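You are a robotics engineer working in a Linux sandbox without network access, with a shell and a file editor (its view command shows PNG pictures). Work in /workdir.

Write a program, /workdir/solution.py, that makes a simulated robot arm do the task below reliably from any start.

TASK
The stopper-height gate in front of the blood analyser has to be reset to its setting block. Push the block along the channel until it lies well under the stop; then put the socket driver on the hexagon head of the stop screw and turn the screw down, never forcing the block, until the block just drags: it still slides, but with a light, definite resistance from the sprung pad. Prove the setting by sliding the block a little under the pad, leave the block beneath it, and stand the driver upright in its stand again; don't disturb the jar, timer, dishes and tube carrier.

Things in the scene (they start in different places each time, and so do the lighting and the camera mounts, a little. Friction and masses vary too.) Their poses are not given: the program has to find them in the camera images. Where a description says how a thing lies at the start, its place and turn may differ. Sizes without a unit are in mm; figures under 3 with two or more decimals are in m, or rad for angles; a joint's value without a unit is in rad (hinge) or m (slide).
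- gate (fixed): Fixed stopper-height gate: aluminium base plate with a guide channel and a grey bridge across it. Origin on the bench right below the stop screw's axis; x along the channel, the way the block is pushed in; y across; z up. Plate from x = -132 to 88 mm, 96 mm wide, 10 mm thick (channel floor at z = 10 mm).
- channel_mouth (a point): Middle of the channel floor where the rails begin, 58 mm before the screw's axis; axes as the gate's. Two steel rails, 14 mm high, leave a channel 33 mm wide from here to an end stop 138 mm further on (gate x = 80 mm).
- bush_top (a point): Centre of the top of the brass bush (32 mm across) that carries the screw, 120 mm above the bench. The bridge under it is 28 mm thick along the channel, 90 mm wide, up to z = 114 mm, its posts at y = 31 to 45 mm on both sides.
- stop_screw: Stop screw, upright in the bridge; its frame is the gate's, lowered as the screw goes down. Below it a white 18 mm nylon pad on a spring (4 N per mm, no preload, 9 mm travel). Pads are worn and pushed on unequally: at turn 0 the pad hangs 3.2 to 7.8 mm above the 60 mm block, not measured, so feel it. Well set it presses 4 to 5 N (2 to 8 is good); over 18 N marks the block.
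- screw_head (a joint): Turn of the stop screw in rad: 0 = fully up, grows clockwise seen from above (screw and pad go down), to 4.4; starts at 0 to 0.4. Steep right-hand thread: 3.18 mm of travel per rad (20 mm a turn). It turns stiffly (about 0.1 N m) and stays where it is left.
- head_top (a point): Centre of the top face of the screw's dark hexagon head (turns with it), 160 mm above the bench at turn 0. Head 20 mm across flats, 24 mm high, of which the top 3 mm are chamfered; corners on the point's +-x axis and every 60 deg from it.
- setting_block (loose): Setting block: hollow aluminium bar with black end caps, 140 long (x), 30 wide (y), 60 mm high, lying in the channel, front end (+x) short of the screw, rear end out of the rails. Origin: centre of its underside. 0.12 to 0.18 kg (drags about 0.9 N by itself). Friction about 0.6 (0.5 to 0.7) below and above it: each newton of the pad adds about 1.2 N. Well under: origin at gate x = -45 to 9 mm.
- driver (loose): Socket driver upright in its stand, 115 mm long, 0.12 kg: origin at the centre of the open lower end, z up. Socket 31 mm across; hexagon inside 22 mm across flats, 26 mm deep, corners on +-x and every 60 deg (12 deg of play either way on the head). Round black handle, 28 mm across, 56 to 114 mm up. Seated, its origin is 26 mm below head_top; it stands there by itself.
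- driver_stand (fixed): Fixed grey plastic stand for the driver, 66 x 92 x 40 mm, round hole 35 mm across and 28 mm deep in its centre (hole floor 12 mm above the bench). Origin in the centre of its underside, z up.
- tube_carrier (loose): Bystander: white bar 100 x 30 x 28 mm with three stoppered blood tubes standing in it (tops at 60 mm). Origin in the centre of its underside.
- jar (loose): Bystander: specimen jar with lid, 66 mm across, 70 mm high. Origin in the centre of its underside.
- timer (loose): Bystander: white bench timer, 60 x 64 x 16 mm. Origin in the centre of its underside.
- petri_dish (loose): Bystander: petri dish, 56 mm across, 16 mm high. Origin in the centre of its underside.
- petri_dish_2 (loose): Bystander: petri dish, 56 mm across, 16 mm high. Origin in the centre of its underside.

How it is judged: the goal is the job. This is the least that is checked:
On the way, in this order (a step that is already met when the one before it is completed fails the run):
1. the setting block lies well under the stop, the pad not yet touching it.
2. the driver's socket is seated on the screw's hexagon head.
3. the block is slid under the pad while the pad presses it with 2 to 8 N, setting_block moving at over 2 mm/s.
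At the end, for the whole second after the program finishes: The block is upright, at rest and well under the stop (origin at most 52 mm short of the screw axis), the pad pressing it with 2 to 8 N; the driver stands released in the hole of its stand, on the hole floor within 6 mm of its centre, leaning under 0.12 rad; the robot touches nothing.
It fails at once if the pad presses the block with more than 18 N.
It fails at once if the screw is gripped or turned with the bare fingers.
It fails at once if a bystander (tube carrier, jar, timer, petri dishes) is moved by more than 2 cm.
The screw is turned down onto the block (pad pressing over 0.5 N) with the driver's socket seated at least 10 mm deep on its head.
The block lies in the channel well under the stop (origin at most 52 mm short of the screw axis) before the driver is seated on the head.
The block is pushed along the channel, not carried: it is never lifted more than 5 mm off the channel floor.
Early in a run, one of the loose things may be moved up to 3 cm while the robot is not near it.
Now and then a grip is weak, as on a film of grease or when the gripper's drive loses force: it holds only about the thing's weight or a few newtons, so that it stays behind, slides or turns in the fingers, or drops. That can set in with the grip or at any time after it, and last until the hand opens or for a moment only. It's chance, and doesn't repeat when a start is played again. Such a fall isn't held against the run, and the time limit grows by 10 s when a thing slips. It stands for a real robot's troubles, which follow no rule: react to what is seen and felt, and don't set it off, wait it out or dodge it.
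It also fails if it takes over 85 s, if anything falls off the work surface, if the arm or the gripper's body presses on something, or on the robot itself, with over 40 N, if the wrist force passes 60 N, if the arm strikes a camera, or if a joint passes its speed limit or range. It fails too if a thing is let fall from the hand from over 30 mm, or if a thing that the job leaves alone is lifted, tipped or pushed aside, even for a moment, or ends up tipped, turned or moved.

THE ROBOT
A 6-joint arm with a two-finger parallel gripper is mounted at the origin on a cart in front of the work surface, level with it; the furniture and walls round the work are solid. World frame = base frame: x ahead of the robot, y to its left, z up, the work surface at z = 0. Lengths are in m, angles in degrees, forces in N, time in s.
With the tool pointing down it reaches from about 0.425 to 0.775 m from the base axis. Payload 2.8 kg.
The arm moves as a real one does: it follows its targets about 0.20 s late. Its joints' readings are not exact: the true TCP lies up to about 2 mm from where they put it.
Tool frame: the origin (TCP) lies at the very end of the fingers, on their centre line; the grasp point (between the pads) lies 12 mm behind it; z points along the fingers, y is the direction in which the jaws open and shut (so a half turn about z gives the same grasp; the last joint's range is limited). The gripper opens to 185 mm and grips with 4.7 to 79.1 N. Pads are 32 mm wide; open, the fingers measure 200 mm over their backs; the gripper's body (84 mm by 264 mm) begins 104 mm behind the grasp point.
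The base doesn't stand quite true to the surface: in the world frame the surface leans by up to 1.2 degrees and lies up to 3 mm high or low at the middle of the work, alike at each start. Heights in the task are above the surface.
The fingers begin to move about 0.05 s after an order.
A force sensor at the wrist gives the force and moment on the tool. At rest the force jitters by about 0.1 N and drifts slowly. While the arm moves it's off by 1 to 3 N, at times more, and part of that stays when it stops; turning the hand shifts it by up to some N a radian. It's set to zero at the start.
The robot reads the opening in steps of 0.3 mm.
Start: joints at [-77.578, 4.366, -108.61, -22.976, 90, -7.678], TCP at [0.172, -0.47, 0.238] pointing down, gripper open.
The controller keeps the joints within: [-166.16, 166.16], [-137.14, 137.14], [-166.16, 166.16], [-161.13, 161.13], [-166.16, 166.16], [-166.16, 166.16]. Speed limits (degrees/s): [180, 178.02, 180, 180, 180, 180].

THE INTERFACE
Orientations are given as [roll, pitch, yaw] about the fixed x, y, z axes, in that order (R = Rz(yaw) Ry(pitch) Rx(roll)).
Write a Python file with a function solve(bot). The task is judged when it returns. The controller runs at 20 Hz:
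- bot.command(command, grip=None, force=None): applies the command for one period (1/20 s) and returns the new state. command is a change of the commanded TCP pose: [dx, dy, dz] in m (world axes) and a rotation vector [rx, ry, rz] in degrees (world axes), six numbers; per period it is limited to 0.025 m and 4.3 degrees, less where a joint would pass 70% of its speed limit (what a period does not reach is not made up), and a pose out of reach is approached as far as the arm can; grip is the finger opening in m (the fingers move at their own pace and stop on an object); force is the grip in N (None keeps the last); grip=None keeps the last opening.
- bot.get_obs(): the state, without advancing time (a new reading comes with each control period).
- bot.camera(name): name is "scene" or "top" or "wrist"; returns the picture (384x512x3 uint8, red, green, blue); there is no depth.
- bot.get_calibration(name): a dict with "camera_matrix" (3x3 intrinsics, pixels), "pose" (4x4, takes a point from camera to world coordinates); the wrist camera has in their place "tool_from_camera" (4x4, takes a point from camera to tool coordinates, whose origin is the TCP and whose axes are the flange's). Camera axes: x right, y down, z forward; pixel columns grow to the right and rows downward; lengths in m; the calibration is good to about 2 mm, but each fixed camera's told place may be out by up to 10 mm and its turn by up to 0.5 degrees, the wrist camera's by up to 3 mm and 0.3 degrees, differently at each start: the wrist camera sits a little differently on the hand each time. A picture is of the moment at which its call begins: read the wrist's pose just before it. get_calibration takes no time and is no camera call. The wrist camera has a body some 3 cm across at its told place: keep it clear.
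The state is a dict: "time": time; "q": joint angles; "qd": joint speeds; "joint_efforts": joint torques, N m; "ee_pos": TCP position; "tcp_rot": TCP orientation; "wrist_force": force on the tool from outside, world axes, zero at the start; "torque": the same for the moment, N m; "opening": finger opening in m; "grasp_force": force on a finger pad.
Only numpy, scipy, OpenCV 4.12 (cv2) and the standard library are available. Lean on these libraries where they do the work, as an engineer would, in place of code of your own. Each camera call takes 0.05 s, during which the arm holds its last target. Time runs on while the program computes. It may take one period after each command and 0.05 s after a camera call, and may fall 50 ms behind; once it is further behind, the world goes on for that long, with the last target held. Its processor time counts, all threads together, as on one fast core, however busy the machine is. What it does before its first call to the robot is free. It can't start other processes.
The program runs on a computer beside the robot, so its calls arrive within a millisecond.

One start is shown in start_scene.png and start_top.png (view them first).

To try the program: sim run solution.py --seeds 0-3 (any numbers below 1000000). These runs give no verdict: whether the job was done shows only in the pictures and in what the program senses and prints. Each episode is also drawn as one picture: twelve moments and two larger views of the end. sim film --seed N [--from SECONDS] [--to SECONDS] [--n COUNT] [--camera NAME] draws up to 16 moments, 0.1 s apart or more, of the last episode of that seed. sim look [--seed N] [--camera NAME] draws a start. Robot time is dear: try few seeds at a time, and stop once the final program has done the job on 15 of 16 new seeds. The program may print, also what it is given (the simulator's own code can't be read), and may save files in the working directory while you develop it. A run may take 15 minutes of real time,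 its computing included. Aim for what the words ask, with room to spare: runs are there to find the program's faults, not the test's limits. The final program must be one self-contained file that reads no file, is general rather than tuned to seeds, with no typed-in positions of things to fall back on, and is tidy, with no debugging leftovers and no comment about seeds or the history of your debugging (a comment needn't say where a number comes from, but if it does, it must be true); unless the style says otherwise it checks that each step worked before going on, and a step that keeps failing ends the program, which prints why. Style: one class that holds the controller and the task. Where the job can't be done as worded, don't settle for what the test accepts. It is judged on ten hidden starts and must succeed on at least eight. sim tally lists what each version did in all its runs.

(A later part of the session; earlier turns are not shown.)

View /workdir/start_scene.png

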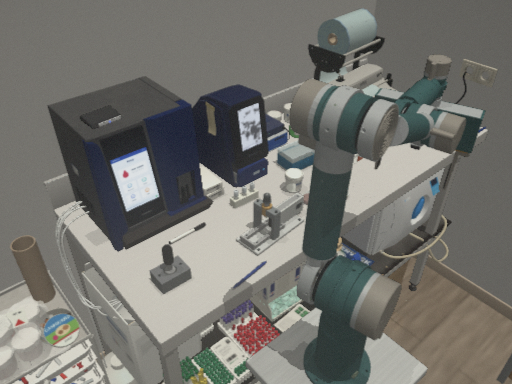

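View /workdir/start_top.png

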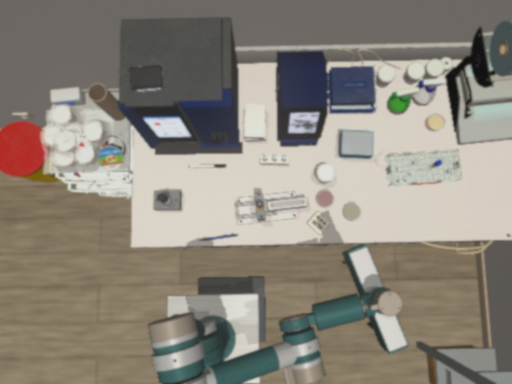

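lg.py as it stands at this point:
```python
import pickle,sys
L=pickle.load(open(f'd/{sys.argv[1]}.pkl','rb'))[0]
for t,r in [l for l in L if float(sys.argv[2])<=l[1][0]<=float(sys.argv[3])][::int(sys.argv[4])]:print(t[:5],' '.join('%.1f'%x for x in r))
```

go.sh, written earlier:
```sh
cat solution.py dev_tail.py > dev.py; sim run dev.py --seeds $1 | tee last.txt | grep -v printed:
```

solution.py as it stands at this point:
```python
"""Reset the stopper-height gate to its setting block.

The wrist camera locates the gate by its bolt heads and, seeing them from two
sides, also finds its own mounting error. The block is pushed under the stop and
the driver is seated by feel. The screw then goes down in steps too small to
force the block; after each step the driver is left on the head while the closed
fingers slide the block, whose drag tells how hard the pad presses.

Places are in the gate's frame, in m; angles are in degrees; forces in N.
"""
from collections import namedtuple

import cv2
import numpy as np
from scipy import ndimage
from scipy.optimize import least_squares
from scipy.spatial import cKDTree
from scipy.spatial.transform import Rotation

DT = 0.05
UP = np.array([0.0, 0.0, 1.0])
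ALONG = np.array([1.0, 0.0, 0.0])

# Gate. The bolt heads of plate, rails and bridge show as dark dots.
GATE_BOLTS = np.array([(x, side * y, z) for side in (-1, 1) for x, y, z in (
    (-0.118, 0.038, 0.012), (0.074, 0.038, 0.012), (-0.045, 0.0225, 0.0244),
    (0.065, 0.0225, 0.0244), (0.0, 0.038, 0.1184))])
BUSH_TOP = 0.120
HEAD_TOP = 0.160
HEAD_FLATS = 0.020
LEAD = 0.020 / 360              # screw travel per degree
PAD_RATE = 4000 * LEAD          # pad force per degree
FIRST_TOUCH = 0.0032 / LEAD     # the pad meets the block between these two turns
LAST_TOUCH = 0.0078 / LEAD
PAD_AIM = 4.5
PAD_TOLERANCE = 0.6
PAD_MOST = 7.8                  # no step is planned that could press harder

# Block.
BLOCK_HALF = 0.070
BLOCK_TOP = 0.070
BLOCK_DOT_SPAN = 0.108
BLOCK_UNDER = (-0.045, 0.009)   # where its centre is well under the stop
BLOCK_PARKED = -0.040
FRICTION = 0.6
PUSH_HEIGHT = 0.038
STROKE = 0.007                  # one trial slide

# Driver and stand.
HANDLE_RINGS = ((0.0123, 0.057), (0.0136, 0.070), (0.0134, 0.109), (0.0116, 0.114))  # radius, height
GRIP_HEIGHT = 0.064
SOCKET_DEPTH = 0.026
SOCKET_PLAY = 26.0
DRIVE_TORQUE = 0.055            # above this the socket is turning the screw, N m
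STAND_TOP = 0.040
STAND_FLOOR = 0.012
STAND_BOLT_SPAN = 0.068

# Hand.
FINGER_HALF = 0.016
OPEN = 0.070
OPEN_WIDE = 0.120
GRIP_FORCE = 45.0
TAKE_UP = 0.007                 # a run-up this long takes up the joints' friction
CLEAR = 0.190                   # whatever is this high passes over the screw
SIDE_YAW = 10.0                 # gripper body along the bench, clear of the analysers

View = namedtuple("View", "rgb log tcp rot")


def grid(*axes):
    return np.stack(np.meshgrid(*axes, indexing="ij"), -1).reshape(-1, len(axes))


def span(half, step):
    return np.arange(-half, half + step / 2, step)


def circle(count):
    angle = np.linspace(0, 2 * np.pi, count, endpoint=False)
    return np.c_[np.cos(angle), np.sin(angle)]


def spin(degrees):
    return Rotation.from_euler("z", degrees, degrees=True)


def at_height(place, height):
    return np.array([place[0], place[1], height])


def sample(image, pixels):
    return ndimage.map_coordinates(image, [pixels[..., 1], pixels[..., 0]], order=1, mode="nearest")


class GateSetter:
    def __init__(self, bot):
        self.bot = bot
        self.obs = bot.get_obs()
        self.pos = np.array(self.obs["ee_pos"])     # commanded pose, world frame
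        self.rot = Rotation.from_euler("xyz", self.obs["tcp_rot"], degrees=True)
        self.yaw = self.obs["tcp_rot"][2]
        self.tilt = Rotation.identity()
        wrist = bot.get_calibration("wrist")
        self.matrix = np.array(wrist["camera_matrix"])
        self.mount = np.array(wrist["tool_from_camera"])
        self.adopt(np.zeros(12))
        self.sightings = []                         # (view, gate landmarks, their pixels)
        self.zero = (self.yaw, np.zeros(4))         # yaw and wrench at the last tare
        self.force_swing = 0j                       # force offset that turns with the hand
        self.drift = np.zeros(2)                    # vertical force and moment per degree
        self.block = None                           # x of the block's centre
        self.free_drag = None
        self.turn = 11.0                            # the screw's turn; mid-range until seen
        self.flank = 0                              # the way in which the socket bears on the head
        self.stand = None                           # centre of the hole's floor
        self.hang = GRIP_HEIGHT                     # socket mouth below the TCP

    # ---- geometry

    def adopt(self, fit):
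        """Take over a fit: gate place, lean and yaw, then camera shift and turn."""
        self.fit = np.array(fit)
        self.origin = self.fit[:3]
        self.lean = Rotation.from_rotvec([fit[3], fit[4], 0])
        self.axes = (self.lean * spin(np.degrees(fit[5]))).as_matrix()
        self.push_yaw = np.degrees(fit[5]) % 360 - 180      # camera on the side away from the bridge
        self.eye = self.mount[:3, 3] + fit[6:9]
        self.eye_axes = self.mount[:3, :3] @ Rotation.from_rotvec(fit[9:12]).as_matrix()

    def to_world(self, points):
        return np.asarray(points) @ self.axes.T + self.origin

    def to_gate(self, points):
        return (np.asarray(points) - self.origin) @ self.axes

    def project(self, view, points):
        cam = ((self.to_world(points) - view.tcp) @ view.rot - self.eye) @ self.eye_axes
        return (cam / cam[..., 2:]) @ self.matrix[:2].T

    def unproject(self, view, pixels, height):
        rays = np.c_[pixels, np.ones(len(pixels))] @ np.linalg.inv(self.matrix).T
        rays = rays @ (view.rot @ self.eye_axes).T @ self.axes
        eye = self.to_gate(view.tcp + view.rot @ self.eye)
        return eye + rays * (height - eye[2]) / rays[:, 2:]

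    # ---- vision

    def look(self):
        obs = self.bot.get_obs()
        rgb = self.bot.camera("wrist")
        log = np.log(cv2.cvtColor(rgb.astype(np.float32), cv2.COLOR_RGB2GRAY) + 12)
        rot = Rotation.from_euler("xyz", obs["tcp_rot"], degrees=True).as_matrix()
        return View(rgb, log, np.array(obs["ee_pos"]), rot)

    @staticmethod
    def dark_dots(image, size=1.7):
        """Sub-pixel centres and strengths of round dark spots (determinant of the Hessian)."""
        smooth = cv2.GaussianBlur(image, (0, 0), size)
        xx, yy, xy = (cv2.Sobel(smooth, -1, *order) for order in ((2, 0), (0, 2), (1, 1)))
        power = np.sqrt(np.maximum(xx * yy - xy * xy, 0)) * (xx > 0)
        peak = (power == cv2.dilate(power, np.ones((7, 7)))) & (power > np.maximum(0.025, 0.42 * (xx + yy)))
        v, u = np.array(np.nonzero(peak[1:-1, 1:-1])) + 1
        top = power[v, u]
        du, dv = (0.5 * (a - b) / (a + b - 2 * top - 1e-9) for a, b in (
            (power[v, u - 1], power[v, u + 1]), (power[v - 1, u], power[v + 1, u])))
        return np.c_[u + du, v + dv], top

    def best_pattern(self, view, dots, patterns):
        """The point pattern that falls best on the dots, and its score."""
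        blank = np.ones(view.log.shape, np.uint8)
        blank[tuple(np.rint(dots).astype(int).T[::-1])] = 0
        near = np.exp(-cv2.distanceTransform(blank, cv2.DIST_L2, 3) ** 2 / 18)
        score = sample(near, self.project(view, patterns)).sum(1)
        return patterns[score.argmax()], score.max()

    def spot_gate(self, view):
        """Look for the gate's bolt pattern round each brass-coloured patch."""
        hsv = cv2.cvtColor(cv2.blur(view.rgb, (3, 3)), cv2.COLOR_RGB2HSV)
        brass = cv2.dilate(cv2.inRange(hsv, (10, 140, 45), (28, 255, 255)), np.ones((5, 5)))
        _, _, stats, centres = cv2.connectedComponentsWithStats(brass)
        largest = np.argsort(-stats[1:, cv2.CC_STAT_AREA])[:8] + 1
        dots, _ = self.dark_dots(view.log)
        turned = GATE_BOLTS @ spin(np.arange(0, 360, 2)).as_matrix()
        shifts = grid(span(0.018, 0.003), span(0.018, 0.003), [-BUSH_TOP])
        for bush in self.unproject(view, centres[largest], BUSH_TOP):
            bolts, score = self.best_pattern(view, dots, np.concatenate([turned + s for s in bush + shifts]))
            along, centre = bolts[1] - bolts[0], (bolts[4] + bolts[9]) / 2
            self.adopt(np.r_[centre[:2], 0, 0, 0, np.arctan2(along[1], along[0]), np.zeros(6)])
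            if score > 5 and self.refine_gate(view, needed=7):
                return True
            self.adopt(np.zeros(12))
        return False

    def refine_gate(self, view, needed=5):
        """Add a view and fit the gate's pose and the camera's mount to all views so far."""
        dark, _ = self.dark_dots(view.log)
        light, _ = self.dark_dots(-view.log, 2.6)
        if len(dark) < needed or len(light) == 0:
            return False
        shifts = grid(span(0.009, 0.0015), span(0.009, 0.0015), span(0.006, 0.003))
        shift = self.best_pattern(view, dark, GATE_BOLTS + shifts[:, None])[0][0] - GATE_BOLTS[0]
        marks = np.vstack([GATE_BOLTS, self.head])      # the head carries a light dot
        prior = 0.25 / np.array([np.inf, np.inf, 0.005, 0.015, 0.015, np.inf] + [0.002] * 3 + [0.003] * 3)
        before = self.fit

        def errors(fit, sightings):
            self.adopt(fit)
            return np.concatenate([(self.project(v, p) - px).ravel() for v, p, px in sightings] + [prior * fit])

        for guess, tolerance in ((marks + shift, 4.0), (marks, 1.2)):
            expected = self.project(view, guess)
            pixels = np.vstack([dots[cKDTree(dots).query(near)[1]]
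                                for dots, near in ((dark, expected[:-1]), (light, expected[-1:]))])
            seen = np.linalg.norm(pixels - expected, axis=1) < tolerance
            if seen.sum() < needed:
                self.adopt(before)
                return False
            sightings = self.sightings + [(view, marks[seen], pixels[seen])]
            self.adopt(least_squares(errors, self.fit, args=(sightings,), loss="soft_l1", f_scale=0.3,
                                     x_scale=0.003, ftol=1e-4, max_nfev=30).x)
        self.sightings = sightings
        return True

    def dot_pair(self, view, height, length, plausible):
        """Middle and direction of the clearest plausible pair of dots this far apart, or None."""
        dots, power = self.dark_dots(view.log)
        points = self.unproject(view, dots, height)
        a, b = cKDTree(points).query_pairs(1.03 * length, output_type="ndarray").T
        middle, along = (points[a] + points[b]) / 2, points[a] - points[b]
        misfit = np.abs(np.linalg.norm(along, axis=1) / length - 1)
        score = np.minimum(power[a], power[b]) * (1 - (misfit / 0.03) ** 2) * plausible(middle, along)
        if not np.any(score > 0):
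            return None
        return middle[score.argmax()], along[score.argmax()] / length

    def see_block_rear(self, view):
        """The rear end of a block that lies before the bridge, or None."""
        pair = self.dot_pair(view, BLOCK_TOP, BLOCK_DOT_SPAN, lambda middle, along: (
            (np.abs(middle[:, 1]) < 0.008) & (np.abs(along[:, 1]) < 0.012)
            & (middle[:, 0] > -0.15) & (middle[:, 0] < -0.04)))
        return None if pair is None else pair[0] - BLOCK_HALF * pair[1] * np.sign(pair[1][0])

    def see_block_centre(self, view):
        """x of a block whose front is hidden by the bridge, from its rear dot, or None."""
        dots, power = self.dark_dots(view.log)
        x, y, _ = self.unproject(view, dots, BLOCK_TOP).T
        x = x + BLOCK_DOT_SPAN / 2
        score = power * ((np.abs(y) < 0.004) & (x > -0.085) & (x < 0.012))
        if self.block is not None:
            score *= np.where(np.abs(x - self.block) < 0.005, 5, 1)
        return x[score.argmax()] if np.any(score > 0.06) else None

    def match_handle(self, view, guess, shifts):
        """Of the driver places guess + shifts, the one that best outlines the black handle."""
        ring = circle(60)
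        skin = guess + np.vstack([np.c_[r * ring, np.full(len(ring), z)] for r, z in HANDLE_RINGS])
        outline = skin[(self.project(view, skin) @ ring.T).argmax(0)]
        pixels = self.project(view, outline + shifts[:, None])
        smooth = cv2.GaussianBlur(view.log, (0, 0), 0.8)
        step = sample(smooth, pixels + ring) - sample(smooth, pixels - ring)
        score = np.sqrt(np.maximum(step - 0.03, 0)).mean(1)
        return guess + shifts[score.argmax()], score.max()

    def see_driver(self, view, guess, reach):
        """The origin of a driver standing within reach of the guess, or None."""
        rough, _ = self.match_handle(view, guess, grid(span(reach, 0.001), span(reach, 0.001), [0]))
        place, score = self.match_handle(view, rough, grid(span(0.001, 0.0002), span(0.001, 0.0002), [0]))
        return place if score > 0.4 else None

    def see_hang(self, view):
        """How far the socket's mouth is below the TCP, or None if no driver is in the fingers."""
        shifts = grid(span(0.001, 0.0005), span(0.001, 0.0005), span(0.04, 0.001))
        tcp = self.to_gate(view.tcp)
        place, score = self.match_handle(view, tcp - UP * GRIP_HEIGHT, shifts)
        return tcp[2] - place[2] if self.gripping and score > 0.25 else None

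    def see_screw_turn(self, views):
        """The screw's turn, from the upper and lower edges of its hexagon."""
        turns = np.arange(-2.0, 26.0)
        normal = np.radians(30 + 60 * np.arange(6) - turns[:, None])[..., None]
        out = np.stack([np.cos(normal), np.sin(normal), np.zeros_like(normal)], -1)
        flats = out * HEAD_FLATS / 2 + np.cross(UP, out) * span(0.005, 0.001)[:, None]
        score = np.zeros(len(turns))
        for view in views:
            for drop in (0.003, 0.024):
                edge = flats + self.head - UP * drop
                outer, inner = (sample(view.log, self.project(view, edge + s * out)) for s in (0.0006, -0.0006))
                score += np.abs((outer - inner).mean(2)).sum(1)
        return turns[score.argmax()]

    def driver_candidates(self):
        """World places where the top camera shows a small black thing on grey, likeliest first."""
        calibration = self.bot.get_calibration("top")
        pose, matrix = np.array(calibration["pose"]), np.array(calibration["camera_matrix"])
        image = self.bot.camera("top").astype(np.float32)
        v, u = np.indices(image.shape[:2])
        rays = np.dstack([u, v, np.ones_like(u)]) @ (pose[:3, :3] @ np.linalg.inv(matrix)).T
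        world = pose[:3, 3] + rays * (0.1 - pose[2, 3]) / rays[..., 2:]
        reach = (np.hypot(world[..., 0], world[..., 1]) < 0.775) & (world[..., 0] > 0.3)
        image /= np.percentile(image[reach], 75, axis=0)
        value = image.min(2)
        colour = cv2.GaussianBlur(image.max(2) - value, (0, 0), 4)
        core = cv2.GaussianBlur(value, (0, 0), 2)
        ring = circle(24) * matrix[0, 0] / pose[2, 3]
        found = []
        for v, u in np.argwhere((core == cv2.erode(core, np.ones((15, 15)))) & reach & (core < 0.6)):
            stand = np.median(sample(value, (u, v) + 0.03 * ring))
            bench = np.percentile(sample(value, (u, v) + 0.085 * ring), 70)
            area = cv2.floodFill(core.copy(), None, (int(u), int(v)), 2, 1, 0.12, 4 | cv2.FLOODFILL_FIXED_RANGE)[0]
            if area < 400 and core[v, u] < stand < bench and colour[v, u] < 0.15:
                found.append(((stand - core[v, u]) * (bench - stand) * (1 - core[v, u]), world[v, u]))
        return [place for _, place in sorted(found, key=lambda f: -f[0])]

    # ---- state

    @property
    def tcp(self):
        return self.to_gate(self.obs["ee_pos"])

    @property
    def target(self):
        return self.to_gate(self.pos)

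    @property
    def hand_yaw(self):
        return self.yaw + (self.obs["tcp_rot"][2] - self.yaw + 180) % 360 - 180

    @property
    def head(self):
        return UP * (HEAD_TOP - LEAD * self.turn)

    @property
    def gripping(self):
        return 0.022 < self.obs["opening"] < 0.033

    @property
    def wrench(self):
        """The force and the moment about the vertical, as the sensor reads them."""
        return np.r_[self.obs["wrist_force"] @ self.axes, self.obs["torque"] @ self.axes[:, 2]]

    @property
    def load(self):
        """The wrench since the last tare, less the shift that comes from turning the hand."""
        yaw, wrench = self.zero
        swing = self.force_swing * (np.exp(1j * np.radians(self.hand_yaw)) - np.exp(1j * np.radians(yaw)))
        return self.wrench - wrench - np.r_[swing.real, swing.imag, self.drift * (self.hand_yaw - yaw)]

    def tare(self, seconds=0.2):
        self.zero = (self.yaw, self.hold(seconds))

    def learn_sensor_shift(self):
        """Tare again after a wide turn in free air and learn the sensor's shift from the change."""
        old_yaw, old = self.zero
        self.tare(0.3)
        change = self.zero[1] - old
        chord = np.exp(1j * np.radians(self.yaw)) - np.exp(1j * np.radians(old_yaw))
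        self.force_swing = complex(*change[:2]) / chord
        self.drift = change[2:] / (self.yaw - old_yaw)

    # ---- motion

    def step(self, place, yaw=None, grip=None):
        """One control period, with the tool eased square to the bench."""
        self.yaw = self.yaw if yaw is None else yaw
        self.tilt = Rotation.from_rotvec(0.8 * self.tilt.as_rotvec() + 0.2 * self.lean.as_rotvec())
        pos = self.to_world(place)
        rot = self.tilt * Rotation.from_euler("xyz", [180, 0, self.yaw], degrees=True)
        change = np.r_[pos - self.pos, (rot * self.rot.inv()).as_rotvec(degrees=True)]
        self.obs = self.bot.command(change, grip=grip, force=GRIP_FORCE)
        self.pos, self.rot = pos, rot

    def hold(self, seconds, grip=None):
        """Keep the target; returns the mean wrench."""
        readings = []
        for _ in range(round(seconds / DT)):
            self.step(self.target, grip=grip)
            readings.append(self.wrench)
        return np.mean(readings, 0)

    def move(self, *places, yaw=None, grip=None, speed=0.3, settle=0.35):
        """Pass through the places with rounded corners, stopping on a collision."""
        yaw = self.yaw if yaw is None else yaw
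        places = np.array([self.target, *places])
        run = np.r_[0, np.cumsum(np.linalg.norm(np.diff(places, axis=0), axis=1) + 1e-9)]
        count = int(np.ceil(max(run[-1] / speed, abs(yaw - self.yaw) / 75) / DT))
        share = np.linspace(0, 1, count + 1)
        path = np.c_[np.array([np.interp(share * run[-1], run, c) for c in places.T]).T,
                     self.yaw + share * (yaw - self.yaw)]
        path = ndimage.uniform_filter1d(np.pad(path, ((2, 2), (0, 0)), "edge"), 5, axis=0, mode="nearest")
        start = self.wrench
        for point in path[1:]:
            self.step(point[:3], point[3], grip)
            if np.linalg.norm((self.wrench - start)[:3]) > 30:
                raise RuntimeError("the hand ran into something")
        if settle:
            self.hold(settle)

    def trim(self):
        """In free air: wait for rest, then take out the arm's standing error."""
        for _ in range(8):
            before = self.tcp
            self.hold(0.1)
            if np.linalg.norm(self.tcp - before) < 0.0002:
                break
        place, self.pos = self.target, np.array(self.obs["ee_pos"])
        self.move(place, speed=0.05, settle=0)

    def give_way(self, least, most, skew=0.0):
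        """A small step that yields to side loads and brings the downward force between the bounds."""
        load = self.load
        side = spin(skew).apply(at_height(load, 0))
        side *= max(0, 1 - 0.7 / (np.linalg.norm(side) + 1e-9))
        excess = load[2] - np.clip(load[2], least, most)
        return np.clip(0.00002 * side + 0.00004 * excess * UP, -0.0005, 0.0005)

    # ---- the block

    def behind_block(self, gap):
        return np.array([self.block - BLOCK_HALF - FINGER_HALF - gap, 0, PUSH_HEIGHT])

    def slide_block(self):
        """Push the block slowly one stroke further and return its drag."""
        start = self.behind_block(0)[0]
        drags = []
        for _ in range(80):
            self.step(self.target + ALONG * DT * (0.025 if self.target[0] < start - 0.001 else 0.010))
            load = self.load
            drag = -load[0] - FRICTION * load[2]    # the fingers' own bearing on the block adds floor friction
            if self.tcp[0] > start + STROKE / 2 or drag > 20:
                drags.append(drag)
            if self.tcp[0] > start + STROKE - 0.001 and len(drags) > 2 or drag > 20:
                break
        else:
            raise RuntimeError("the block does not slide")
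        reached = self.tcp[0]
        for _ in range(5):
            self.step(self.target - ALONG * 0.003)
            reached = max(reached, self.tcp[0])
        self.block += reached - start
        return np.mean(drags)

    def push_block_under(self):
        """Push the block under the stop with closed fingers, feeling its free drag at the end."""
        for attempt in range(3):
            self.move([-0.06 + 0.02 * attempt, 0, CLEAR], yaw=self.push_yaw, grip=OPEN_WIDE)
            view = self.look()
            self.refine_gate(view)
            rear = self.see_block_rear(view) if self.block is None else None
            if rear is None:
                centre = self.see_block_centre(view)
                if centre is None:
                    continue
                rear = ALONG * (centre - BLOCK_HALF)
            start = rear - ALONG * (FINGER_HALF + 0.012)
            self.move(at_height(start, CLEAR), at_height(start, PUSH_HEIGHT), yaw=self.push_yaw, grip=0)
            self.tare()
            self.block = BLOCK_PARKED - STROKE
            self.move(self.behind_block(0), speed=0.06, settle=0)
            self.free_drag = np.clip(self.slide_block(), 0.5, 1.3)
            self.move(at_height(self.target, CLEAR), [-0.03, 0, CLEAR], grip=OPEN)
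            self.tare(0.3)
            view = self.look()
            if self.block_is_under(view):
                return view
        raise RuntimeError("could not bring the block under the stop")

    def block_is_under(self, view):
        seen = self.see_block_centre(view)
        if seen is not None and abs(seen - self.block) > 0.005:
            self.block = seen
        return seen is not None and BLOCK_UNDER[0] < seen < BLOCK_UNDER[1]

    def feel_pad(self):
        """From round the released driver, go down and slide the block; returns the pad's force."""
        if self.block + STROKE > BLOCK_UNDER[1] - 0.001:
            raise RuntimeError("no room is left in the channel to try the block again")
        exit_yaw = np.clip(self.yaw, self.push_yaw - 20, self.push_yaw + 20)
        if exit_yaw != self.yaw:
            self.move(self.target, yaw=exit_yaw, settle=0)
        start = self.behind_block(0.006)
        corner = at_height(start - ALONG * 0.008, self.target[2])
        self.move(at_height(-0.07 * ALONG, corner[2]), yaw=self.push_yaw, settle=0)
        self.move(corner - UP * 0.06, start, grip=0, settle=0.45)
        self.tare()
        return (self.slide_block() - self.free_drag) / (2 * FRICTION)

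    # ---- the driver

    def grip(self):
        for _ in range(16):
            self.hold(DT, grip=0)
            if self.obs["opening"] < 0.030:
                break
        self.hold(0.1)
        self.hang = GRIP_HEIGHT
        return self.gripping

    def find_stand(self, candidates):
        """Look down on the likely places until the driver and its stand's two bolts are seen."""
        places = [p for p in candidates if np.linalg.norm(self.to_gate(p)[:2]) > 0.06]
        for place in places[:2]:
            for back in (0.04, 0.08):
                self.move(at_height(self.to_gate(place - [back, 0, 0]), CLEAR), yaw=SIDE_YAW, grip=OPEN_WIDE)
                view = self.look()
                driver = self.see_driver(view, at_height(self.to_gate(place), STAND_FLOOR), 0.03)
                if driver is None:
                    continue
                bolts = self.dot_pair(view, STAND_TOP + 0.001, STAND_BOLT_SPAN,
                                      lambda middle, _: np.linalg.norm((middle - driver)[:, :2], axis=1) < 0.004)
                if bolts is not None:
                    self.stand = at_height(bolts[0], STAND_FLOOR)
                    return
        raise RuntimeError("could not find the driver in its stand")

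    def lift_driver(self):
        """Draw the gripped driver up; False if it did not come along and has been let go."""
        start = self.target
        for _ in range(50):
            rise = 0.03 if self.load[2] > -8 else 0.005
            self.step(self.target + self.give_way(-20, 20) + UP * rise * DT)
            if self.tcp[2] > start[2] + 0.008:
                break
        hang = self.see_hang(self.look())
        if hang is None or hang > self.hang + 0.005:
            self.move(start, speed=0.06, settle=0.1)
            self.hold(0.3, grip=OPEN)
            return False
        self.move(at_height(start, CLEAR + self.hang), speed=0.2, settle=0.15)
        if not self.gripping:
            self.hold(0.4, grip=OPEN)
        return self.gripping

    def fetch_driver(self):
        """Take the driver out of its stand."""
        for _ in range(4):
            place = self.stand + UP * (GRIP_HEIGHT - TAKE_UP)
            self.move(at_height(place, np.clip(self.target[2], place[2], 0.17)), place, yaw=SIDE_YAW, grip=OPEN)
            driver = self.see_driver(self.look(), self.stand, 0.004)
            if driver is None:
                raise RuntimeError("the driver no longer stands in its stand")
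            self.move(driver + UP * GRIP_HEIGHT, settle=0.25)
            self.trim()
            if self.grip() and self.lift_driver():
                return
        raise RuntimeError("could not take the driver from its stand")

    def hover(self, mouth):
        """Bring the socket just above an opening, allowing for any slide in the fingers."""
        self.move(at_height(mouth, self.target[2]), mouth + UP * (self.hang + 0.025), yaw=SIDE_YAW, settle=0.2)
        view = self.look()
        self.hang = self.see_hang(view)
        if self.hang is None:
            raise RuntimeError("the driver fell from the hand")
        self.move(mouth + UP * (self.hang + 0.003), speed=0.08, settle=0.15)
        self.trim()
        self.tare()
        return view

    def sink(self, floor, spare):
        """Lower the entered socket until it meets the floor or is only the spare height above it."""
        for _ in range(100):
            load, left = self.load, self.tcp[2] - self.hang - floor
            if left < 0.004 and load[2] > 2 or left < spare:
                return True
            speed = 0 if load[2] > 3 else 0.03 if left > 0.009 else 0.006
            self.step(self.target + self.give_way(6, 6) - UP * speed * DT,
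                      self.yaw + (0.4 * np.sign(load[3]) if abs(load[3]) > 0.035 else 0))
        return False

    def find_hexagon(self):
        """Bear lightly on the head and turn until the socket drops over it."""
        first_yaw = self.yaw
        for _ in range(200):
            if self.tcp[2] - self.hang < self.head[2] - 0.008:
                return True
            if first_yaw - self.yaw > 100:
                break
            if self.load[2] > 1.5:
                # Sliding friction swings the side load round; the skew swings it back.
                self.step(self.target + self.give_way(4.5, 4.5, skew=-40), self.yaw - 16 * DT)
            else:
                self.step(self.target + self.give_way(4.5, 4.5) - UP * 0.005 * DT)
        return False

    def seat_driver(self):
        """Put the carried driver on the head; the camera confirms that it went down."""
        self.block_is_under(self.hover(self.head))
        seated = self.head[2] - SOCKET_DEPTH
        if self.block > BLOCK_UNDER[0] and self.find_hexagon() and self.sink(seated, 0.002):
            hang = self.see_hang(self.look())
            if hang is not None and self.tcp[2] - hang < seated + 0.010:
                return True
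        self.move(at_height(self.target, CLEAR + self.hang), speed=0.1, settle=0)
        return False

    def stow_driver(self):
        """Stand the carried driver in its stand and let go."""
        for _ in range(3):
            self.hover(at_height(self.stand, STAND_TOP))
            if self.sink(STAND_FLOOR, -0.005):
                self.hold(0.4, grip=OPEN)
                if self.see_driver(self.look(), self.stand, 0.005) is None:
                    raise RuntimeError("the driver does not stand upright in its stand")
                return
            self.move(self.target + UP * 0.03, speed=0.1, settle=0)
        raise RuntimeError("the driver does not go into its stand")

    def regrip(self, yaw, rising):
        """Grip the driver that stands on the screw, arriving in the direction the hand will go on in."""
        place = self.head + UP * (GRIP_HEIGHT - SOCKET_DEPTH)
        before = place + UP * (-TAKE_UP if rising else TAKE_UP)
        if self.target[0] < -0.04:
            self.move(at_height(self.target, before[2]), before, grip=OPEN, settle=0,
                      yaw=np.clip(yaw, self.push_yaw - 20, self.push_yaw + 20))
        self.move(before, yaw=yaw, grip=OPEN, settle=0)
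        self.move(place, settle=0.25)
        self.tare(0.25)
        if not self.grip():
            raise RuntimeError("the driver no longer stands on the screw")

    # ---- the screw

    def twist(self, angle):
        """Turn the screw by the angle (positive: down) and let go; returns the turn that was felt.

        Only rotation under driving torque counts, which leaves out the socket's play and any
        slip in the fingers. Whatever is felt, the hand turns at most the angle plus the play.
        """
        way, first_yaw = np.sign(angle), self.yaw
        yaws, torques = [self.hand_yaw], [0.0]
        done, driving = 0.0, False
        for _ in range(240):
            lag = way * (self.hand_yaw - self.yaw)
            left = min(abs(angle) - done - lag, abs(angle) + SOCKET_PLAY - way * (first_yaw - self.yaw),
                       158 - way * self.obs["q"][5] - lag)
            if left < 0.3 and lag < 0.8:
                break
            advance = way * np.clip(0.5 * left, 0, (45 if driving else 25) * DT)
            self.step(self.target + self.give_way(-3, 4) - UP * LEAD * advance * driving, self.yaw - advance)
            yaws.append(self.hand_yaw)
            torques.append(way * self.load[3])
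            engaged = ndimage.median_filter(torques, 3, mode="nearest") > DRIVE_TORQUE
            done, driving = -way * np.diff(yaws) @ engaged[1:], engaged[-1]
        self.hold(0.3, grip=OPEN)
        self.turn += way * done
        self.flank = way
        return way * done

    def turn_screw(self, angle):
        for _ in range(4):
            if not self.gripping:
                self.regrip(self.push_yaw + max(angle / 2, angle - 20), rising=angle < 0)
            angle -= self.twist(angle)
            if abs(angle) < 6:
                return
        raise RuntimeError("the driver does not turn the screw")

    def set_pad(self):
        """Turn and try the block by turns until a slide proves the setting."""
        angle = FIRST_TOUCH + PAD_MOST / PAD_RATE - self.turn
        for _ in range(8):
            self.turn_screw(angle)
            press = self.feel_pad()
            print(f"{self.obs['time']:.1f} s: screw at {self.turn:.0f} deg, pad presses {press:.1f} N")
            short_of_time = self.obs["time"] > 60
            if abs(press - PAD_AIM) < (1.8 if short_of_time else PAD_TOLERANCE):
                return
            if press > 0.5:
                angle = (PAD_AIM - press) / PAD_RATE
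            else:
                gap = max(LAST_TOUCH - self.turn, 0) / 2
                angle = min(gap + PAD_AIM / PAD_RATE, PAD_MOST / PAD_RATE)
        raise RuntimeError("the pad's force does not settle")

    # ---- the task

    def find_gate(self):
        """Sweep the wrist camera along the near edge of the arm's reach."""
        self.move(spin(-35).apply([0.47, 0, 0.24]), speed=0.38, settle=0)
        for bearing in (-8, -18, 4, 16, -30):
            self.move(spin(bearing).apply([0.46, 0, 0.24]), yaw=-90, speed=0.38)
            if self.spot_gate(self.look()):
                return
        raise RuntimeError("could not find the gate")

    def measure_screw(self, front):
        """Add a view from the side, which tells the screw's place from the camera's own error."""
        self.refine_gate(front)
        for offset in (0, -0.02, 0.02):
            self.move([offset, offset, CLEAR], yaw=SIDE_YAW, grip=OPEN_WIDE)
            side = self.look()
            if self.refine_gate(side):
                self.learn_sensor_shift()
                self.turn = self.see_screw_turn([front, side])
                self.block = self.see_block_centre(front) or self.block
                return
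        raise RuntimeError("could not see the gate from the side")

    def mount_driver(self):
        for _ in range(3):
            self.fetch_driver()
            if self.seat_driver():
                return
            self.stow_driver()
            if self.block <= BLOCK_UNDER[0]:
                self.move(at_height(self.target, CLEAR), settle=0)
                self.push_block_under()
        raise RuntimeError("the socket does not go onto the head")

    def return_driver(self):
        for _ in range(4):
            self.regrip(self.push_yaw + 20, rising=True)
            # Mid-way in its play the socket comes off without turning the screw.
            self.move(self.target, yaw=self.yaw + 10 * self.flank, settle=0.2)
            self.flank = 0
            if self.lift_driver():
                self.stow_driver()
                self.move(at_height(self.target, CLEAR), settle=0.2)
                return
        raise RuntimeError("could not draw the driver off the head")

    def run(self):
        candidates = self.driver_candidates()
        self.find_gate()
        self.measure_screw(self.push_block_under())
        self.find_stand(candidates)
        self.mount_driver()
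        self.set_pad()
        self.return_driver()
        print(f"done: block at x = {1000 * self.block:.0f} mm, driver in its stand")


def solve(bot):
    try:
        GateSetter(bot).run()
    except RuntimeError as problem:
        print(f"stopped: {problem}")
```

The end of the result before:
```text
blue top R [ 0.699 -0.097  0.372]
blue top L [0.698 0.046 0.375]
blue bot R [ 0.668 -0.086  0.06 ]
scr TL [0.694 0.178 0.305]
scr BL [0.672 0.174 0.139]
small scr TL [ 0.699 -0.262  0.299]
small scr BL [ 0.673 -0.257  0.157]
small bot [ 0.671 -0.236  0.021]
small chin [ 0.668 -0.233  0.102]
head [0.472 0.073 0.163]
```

```bash
cd /workdir; python3 lg.py 9897 46 49.8 4; python3 - <<'E'
s=open('solution.py').read()
def R(a,b):
    global s
    assert s.count(a)==1,a
    s=s.replace(a,b)
def F(name,nxt,new):
    global s
    i=s.index('    def '+name+'(');j=s.index(nxt,i+10);s=s[:i]+new.lstrip('\n')+'\n'+s[j:]
R("PAD_TOLERANCE = 0.6\n","")
R("SOCKET_PLAY = 26.0","SOCKET_PLAY = 30.0              # from flank to flank, at most")
R("clear of the analysers\n","""clear of the analysers
LAST_YAW = -130.0               # the screw is turned between these two yaws
BODY_HALF = 0.139               # the gripper's body reaches this far from the tool axis
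BODY_LIMIT = 0.665              # world x beyond which the body would meet the analysers
""")
R("GRIP_FORCE = 45.0\n","GRIP_FORCE = 45.0\nFULL_FORCE = 79.0\n")
R("""        self.force_swing = 0j                       # force offset that turns with the hand
        self.drift = np.zeros(2)                    # vertical force and moment per degree
""","""        self.drift = np.zeros((1, 4))               # the sensor's offset as a polynomial in yaw
        self.history = []                           # yaw and wrench of every period
""")
R("        self.tilt = Rotation.identity()\n","        self.roll = 0.0                             # the hand's lean about the channel, towards the robot\n        self.tilt = np.zeros(3)\n")
R("        self.free_drag = None\n","        self.slides = []                            # per trial slide: push and the fingers' side load\n        self.free_drag = None\n")
R("""    @property
    def wrench(self):""","""    @property
    def weak(self):
        return self.obs["grasp_force"] < 0.8 * GRIP_FORCE

    @property
    def wrench(self):""")
R("""        swing = self.force_swing * (np.exp(1j * np.radians(self.hand_yaw)) - np.exp(1j * np.radians(yaw)))
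        return self.wrench - wrench - np.r_[swing.real, swing.imag, self.drift * (self.hand_yaw - yaw)]
""","""        return self.wrench - wrench - polyval(self.hand_yaw, self.drift) + polyval(yaw, self.drift)
""")
R("from scipy import ndimage","from numpy.polynomial.polynomial import polyfit, polyval\nfrom scipy import ndimage")
F('learn_sensor_shift','    # ---- motion','''
    def learn_drift(self, history):
        """Fit the sensor's offset to a wide turn in free air, leaving out its start and stop."""
        history = np.array(history)
        steady = history[1:-1][np.abs(np.diff(history[:, 0], 2)) < 0.25]
        self.drift = polyfit(steady[:, 0], steady[:, 1:], 3)
''')
F('step','    def hold','''
    def step(self, place, yaw=None, grip=None):
        """One control period. The tool eases towards its tilt; a grip that weakens is tightened."""
        self.yaw = self.yaw if yaw is None else yaw
        tilt = self.lean.as_rotvec() - np.radians(self.roll) * self.axes[:, 0]
        self.tilt = self.tilt + np.clip(0.4 * (tilt - self.tilt), -0.03, 0.03)
        pos = self.to_world(place)
        rot = Rotation.from_rotvec(self.tilt) * Rotation.from_euler("xyz", [180, 0, self.yaw], degrees=True)
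        change = np.r_[pos - self.pos, (rot * self.rot.inv()).as_rotvec(degrees=True)]
        force = FULL_FORCE if self.holding and self.weak else None
        self.obs = self.bot.command(change, grip=grip, force=force if grip is None else GRIP_FORCE)
        self.pos, self.rot = pos, rot
        self.holding = self.holding and grip is None
        self.history.append(np.r_[self.hand_yaw, self.wrench])
''')
R("        self.hang = GRIP_HEIGHT   ","        self.holding = False\n        self.hang = GRIP_HEIGHT   ")
R("""        self.hang = GRIP_HEIGHT
        return self.gripping""","""        self.hang, self.holding = GRIP_HEIGHT, self.gripping
        return self.holding""")
R("    # ---- the block\n",'''    def overreach(self, place):
        """How far the upright hand's body could pass its limit with the TCP at this place."""
        return max(self.to_world(place)[0] + BODY_HALF - BODY_LIMIT, 0)

    def viewpoint(self, x):
        """A place above the channel, drawn towards the robot until the hand can turn freely."""
        place = np.array([x, 0, CLEAR])
        return place - self.overreach(place) * self.axes[0]

    def lean_for(self, place):
        """Lean the hand so that its body keeps its limit; returns the place that centres the fingers' edge."""
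        self.roll = min(np.degrees(self.overreach(place) / 0.135), 24)
        return place - [0, np.tan(np.radians(self.roll)) * (BLOCK_TOP - PUSH_HEIGHT) / 2, 0]

    # ---- the block
''')
F('slide_block','    def block_is_under','''
    def slide_block(self):
        """Push the block slowly one stroke further and return its drag."""
        start = self.behind_block(0)[0]
        felt = []
        for _ in range(80):
            before = self.tcp[0]
            ahead = ALONG * DT * (0.025 if self.target[0] < start - 0.001 else 0.010)
            self.step(self.target + ahead + self.give_way(-0.5, 0.5) * [0, 2, 1])
            load, x = self.load, self.tcp[0]
            hard = load[0] < -25
            if hard or (x > start + 0.001 and x - before > 0.004 * DT and load[0] < -0.3):
                felt.append((-load[0], load[2] + abs(load[1])))
            if hard or (x > start + STROKE - 0.001 and len(felt) > 6):
                break
        else:
            raise RuntimeError("the block does not slide")
        reached = self.tcp[0]
        for _ in range(5):
            self.step(self.target - ALONG * 0.003)
            reached = max(reached, self.tcp[0])
        self.block += reached - start
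        self.slides.append(np.array(felt))
        # What the fingers press on floor and rails adds friction of its own, which is taken off.
        push, side = self.slides[-1].T
        return np.average(push - self.floor_friction() * side, weights=1 / (4 + side ** 2))

    def floor_friction(self):
        """The slope of push over side load in all slides so far, drawn towards the nominal value."""
        push, side = np.vstack([felt - felt.mean(0) for felt in self.slides]).T
        return np.clip((push @ side + 20 * FRICTION) / (side @ side + 20), 0.5, 0.7)

    def push_block_under(self):
        """Push the block under the stop with closed fingers; returns the view that confirms it."""
        for attempt in range(3):
            self.move(self.viewpoint(-0.06 + 0.02 * attempt), yaw=self.push_yaw, grip=OPEN_WIDE)
            view = self.look()
            self.refine_gate(view)
            rear = self.see_block_rear(view)
            if rear is None:
                centre = self.see_block_centre(view)
                if centre is None:
                    continue
                rear = ALONG * (centre - BLOCK_HALF)
            start = self.lean_for(at_height(rear - ALONG * (FINGER_HALF + 0.013), PUSH_HEIGHT))
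            self.move(at_height(start, CLEAR), start, grip=0)
            self.tare()
            self.block = BLOCK_PARKED - STROKE
            self.move(self.behind_block(0) + [0, start[1] - rear[1], 0], speed=0.06, settle=0)
            self.free_drag = np.clip(self.slide_block(), 0.55, 1.25)
            self.move(at_height(self.target, CLEAR - 0.04), self.viewpoint(-0.07), yaw=LAST_YAW,
                      grip=OPEN_WIDE, settle=0)
            self.roll = 0
            self.move(self.viewpoint(-0.01))
            self.hold(0.2)
            view = self.look()
            if self.block_is_under(view):
                return view
        raise RuntimeError("could not bring the block under the stop")
''')
R("""        start = self.behind_block(0.006)
""","""        start = self.lean_for(self.behind_block(0.006))
""")
R("(2 * FRICTION)","(self.floor_friction() + FRICTION)")
F('lift_driver','    def fetch_driver','''
    def ease_up(self, height):
        """Raise the TCP to the height, yielding so that the socket does not bind."""
        for _ in range(60):
            if self.tcp[2] > height or self.weak:
                break
            rise = 0.04 if self.load[2] > -8 else 0.005
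            self.step(self.target + self.give_way(-20, 20) + UP * rise * DT)

    def lift_driver(self):
        """Draw the gripped driver up; if the grip is poor, set it back, let go and return False."""
        floor = self.target[2] - self.hang
        self.ease_up(self.target[2] + 0.012)
        hang = self.see_hang(self.look())
        if hang is not None:
            self.hang = hang
            if self.weak or hang > GRIP_HEIGHT + 0.008:
                self.sink(floor, 0.005)
            else:
                self.move(at_height(self.target, CLEAR + hang), speed=0.2, settle=0.1)
                if self.gripping:
                    return True
        self.hold(0.3, grip=OPEN)
        return False
''')
F('sink','    def stow_driver','''
    def sink(self, floor, spare):
        """Lower the entered socket until it meets the floor or is only the spare height above it.

        While it binds it is turned, each way until that meets resistance.
        """
        way = 1
        for _ in range(90):
            load, left = self.load, self.tcp[2] - self.hang - floor
            if (left < 0.005 and load[2] > 2) or left < spare:
                return True
            if way * load[3] > 0.045:
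                way = -way
            speed = 0 if load[2] > 4 else 0.03 if left > 0.012 else 0.004
            self.step(self.target + self.give_way(7, 7) - UP * speed * DT,
                      self.yaw - way * 14 * DT * (load[2] > 2))
        return False

    def find_hexagon(self):
        """Bear lightly on the head and turn until the socket drops over it."""
        first_yaw = self.yaw
        for _ in range(180):
            if self.tcp[2] - self.hang < self.head[2] - 0.011:
                return True
            if first_yaw - self.yaw > 80:
                break
            press = 1.6 if self.weak else 4.5
            if self.load[2] > press / 3:
                # Sliding friction swings the side load round; the skew swings it back.
                self.step(self.target + self.give_way(press, press, skew=-40), self.yaw - 16 * DT)
            else:
                self.step(self.target + self.give_way(press, press) - UP * 0.005 * DT)
        return False

    def seat_driver(self):
        """Put the carried driver on the head; the camera confirms that it went down."""
        seated = self.head[2] - SOCKET_DEPTH
        for _ in range(2):
            self.block_is_under(self.hover(self.head))
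            if self.block <= BLOCK_UNDER[0]:
                break
            if self.find_hexagon():
                self.sink(seated, 0.002)
                self.hang = self.see_hang(self.look()) or self.hang
                if self.gripping and self.tcp[2] - self.hang < seated + 0.008:
                    return True
            self.ease_up(self.head[2] + self.hang - 0.005)
        self.move(at_height(self.target, CLEAR + self.hang), speed=0.1, settle=0)
        return False
''')
R("""            self.move(at_height(self.target, before[2]), before, grip=OPEN, settle=0,
                      yaw=np.clip(yaw, self.push_yaw - 20, self.push_yaw + 20))
""","""            route = [at_height(self.target, before[2]), before]
            entry_yaw = np.clip(yaw, self.push_yaw - 20, self.push_yaw + 20)
            if self.roll:
                self.move(route.pop(0), before - ALONG * 0.06, yaw=entry_yaw, grip=OPEN, settle=0)
                self.roll = 0
            self.move(*route, yaw=entry_yaw, grip=OPEN, settle=0)
""")
R("""                       158 - way * self.obs["q"][5] - lag)
            if left < 0.3 and lag < 0.8:""","""                       self.yaw - LAST_YAW if way > 0 else np.inf)
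            if (left < 0.3 and lag < 0.8) or (self.weak and not driving):""")
F('turn_screw','    # ---- the task','''
    def turn_screw(self, angle):
        """Turn the screw by the angle, gripping afresh whenever a twist falls short."""
        left = angle
        for _ in range(5):
            if not self.holding:
                sweep = left + (0 if self.flank == np.sign(left) else np.sign(left) * SOCKET_PLAY)
                self.regrip(min(self.push_yaw + max(sweep / 2, sweep - 20), SIDE_YAW), rising=left < 0)
            left -= self.twist(left)
            if abs(left) < max(1.5, 0.2 * abs(angle)):
                return
        raise RuntimeError("the driver does not turn the screw")

    def set_pad(self):
        """Turn the screw and try the block, in turn, until a slide proves the setting."""
        angle = FIRST_TOUCH + PAD_MOST / PAD_RATE - self.turn
        for _ in range(7):
            self.turn_screw(angle)
            press = self.feel_pad()
            print(f"{self.obs['time']:.1f} s: screw at {self.turn:.0f} deg, pad presses {press:.1f} N")
            last_try = self.obs["time"] > 58 or self.block + STROKE > BLOCK_UNDER[1] - 0.003
            if abs(press - PAD_AIM) < (1.8 if last_try else 0.5):
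                return
            if press > 0.7:
                angle = (PAD_AIM - press) / PAD_RATE
            else:
                gap = max(LAST_TOUCH - self.turn, 0) / 2
                angle = min(gap + PAD_AIM / PAD_RATE, PAD_MOST / PAD_RATE)
        raise RuntimeError("the pad's force does not settle")
''')
R("        self.flank = way\n","        self.flank = way if done > 0 else self.flank\n")
R("PAD_MOST = 7.8","PAD_MOST = 7.5")
F('measure_screw','    def mount_driver','''
    def measure_screw(self, first):
        """Turn the hand for another view, which tells the screw's place from the camera's own error."""
        self.refine_gate(first)
        mark = len(self.history) - 4
        for x in (0, -0.025, 0.025):
            self.move(self.viewpoint(x), yaw=SIDE_YAW, settle=0.55)
            second = self.look()
            if self.refine_gate(second):
                self.learn_drift(self.history[mark:])
                self.tare()
                self.turn = self.see_screw_turn([view for view, _, _ in self.sightings])
                self.block = self.see_block_centre(first) or self.block
                return
        raise RuntimeError("could not see the gate from the side")
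''')
R("for bearing in (-8, -18, 4, 16, -30):","for bearing in (-6, 6, -18, 16, -30):")
R("""            self.trim()
            if self.grip()""","""            self.trim()
            self.tare(0.1)
            if self.grip()""")
open('solution.py','w').write(s)
E
python3 - <<'E'
s=open('/workdir/go.sh').read()
s=s.replace("\nF\n","""
for k,g in itertools.groupby(L,lambda l:26<l[1][-2]<28.3 and not 43<l[1][-1]<47):
    g=list(g)
    if k and (len(g)>1 or g[0][1][-1]>1 and g[0][0]):print('WEAK',g[0][0],'%.1f-%.1f'%(g[0][1][0],g[-1][1][0]),[round(x[1][-1]) for x in g[:10]])
F
""")
open('/workdir/go.sh','w').write(s)
E
sh go.sh 0,13,23,26
```

```text
sink 46.0 -0.7 -0.6 201.2 -0.3 -0.1 203.5 -6.0 -6.0 -0.9 -2.1 1.5 -1.2 27.1 44.9
twist 46.2 -0.8 -0.6 199.8 -0.4 -0.2 200.0 -7.2 -6.0 -0.4 -1.3 1.2 -0.9 27.1 44.9
twist 46.5 -0.8 -0.7 199.8 -0.4 -0.2 199.1 -12.2 -8.1 0.8 -1.0 -0.0 -1.1 27.1 44.9
twist 46.6 -0.8 -0.7 199.8 -0.5 0.0 198.7 -17.2 -12.6 0.2 0.1 0.4 -1.4 27.1 44.9
twist 46.9 -0.8 -0.7 199.8 -0.6 0.1 198.6 -22.2 -17.5 0.2 -0.0 -0.1 -0.3 27.1 44.9
twist 47.0 -0.8 -0.7 199.8 -0.6 0.1 198.6 -27.2 -22.5 -0.3 0.3 0.0 -2.3 27.1 44.9
twist 47.2 -0.8 -0.7 199.8 -0.6 0.0 198.6 -32.2 -27.5 1.1 -1.3 -0.3 -0.9 27.1 44.9
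twist 47.5 -0.7 -0.8 199.8 -0.6 0.0 198.6 -37.2 -32.5 1.1 -2.5 0.2 6.3 27.1 44.9
twist 47.6 -0.6 -1.0 199.3 -0.6 0.0 198.3 -46.2 -38.5 0.7 -1.7 -1.2 8.8 27.1 44.9
twist 47.9 -0.6 -1.0 198.8 -0.6 -0.1 197.9 -55.2 -46.8 0.7 -1.2 -0.8 9.2 27.1 44.9
twist 48.0 -0.6 -1.0 198.3 -0.6 -0.1 197.4 -64.2 -55.7 0.6 0.1 -1.4 8.9 27.1 44.9
twist 48.2 -0.6 -1.0 197.8 -0.6 -0.1 196.9 -73.2 -64.7 -0.2 0.7 -0.4 8.0 27.1 44.9
twist 48.5 -0.6 -1.0 197.3 -0.6 -0.1 196.4 -82.2 -73.7 0.6 1.0 -0.1 8.2 27.1 44.9
twist 48.6 -0.5 -0.7 196.8 -0.4 0.1 195.9 -91.2 -82.6 -1.7 -0.0 -0.8 10.7 27.1 44.9
twist 48.9 -0.6 -0.7 196.3 -0.4 0.2 195.4 -100.2 -91.6 -0.7 0.1 -1.2 10.4 27.1 44.9
twist 49.0 -0.5 -0.5 195.8 -0.2 0.3 194.9 -109.0 -100.6 -0.9 -0.8 -1.7 9.5 27.1 44.9
twist 49.2 -0.5 -0.5 195.7 -0.2 0.3 194.5 -110.8 -107.9 -0.5 -0.4 -1.3 11.0 27.1 44.9
twist 49.5 -0.5 -0.5 195.7 -0.2 0.4 194.3 -110.9 -110.3 -0.3 -0.3 -2.5 11.5 27.1 44.9
twist 49.6 -0.5 -0.5 195.7 -0.3 -0.0 194.7 -110.9 -110.8 0.1 0.3 1.2 0.9 47.7 0.0
seed 0: ran (58.05 s)
  peaks (forces smoothed over 0.04 s; joint_speed as a share of its limit): {'wrist_N': 11.65, 'joint_speed': 0.42}
    log 9897
    31.1 s: screw at 91 deg, pad presses 0.2 N
    38.6 s: screw at 124 deg, pad presses -0.0 N
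    46.2 s: screw at 152 deg, pad presses 4.2 N
    done: block at x = -15 mm, driver in its stand
seed 13: ran (60.25 s)
  peaks (forces smoothed over 0.04 s; joint_speed as a share of its limit): {'wrist_N': 12.72, 'joint_speed': 0.42}
    log 4266
    39.9 s: screw at 91 deg, pad presses 5.3 N
    48.8 s: screw at 87 deg, pad presses 4.9 N
    done: block at x = -25 mm, driver in its stand
seed 23: ran (54.4 s)
  peaks (forces smoothed over 0.04 s; joint_speed as a share of its limit): {'wrist_N': 8.86, 'joint_speed': 0.42}
    log 6135
    31.2 s: screw at 91 deg, pad presses -0.3 N
    42.9 s: screw at 124 deg, pad presses 4.4 N
    done: block at x = -23 mm, driver in its stand
seed 26: ran (41.2 s)
  peaks (forces smoothed over 0.04 s; joint_speed as a share of its limit): {'wrist_N': 9.22, 'joint_speed': 0.48}
    log 8710
    29.9 s: screw at 91 deg, pad presses 4.1 N
    done: block at x = -32 mm, driver in its stand
seed 0 drawn, picture: /workdir/pics/film_14_0.png
seed 13 drawn, picture: /workdir/pics/film_14_13.png
seed 23 drawn, picture: /workdir/pics/film_14_23.png
seed 26 drawn, picture: /workdir/pics/film_14_26.png
4 run
== 9897
12.2-12.2 see_screw_turn 12.0 [552.5, -80.9, 0.4, 11.2, -4.8, 1412.8, 2.2, 0.0, 0.0, -0.2, 3.0, 7.8]
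16.6-18.2 lift_driver 1 
20.9-23.7 find_hexagon 1 yaw -8
24.4-27.9 twist 78.7075 of 79.3
34.0-35.5 twist 32.9974 of 33.8
41.5-42.8 twist 28.0692 of 28.6
49.6-50.7 lift_driver 1 
:5 slid:1 :9 lift:3 :3 find:6 sink:1 twis:4 :3 slid:4 :2 twis:2 :2 slid:4 :3 twis:2 :2 slid:12 :3 lift:3 :3 sink:6 :11
== 4266
12.6-12.6 see_screw_turn 21.0 [524.3, -142.0, 0.1, 10.1, -2.4, 1490.7, 0.3, -0.0, -0.0, -1.2, -2.1, 5.1]
17.1-18.7 lift_driver 1 
21.5-27.6 find_hexagon 0 yaw -71
31.0-32.8 find_hexagon 1 yaw 10
33.5-36.1 twist 69.5621 of 70.3
42.5-45.4 twist -3.1333 of -3.7
52.0-53.0 lift_driver 1 
:3 slid:1 :5 lift:6 :2 find:5 :14 find:1 sink:1 twis:2 :2 slid:7 :3 twis:5 :2 slid:7 :2 lift:2 :3 sink:9 :15
== 6135
12.3-12.3 see_screw_turn 17.0 [450.4, -85.4, 0.6, 10.4, -3.2, 1444.0, 0.9, 1.0, 0.3, 2.5, -1.4, 3.2]
16.9-18.6 lift_driver 1 
21.4-24.1 find_hexagon 1 yaw -4
24.8-28.0 twist 73.7399 of 74.3
33.9-34.9 twist 18.6924 of 33.8
36.6-37.0 twist 0.0 of 15.1
38.4-39.5 twist 14.3621 of 15.1
46.0-47.1 lift_driver 1 
:4 slid:1 :7 lift:3 :3 find:4 sink:1 twis:7 :3 slid:2 :3 twis:2 :1 twis:1 :1 twis:2 :2 slid:9 :3 lift:2 :3 sink:7 :11
WEAK twist 34.6-34.6 [25, 11]
WEAK twist 36.6-36.7 [33, 25]
== 8710
12.0-12.0 see_screw_turn 13.0 [431.7, 29.6, 1.0, 11.2, -2.8, 1637.8, 2.9, 1.1, 0.0, 1.0, 3.6, 0.5]
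16.1-17.8 lift_driver 1 
20.4-22.2 find_hexagon 1 yaw 9
23.1-26.4 twist 77.6026 of 78.3
33.0-34.1 lift_driver 1 
:3 slid:1 :3 lift:2 :4 find:3 sink:2 twis:4 :3 slid:10 :2 lift:3 :2 sink:5 :9
```

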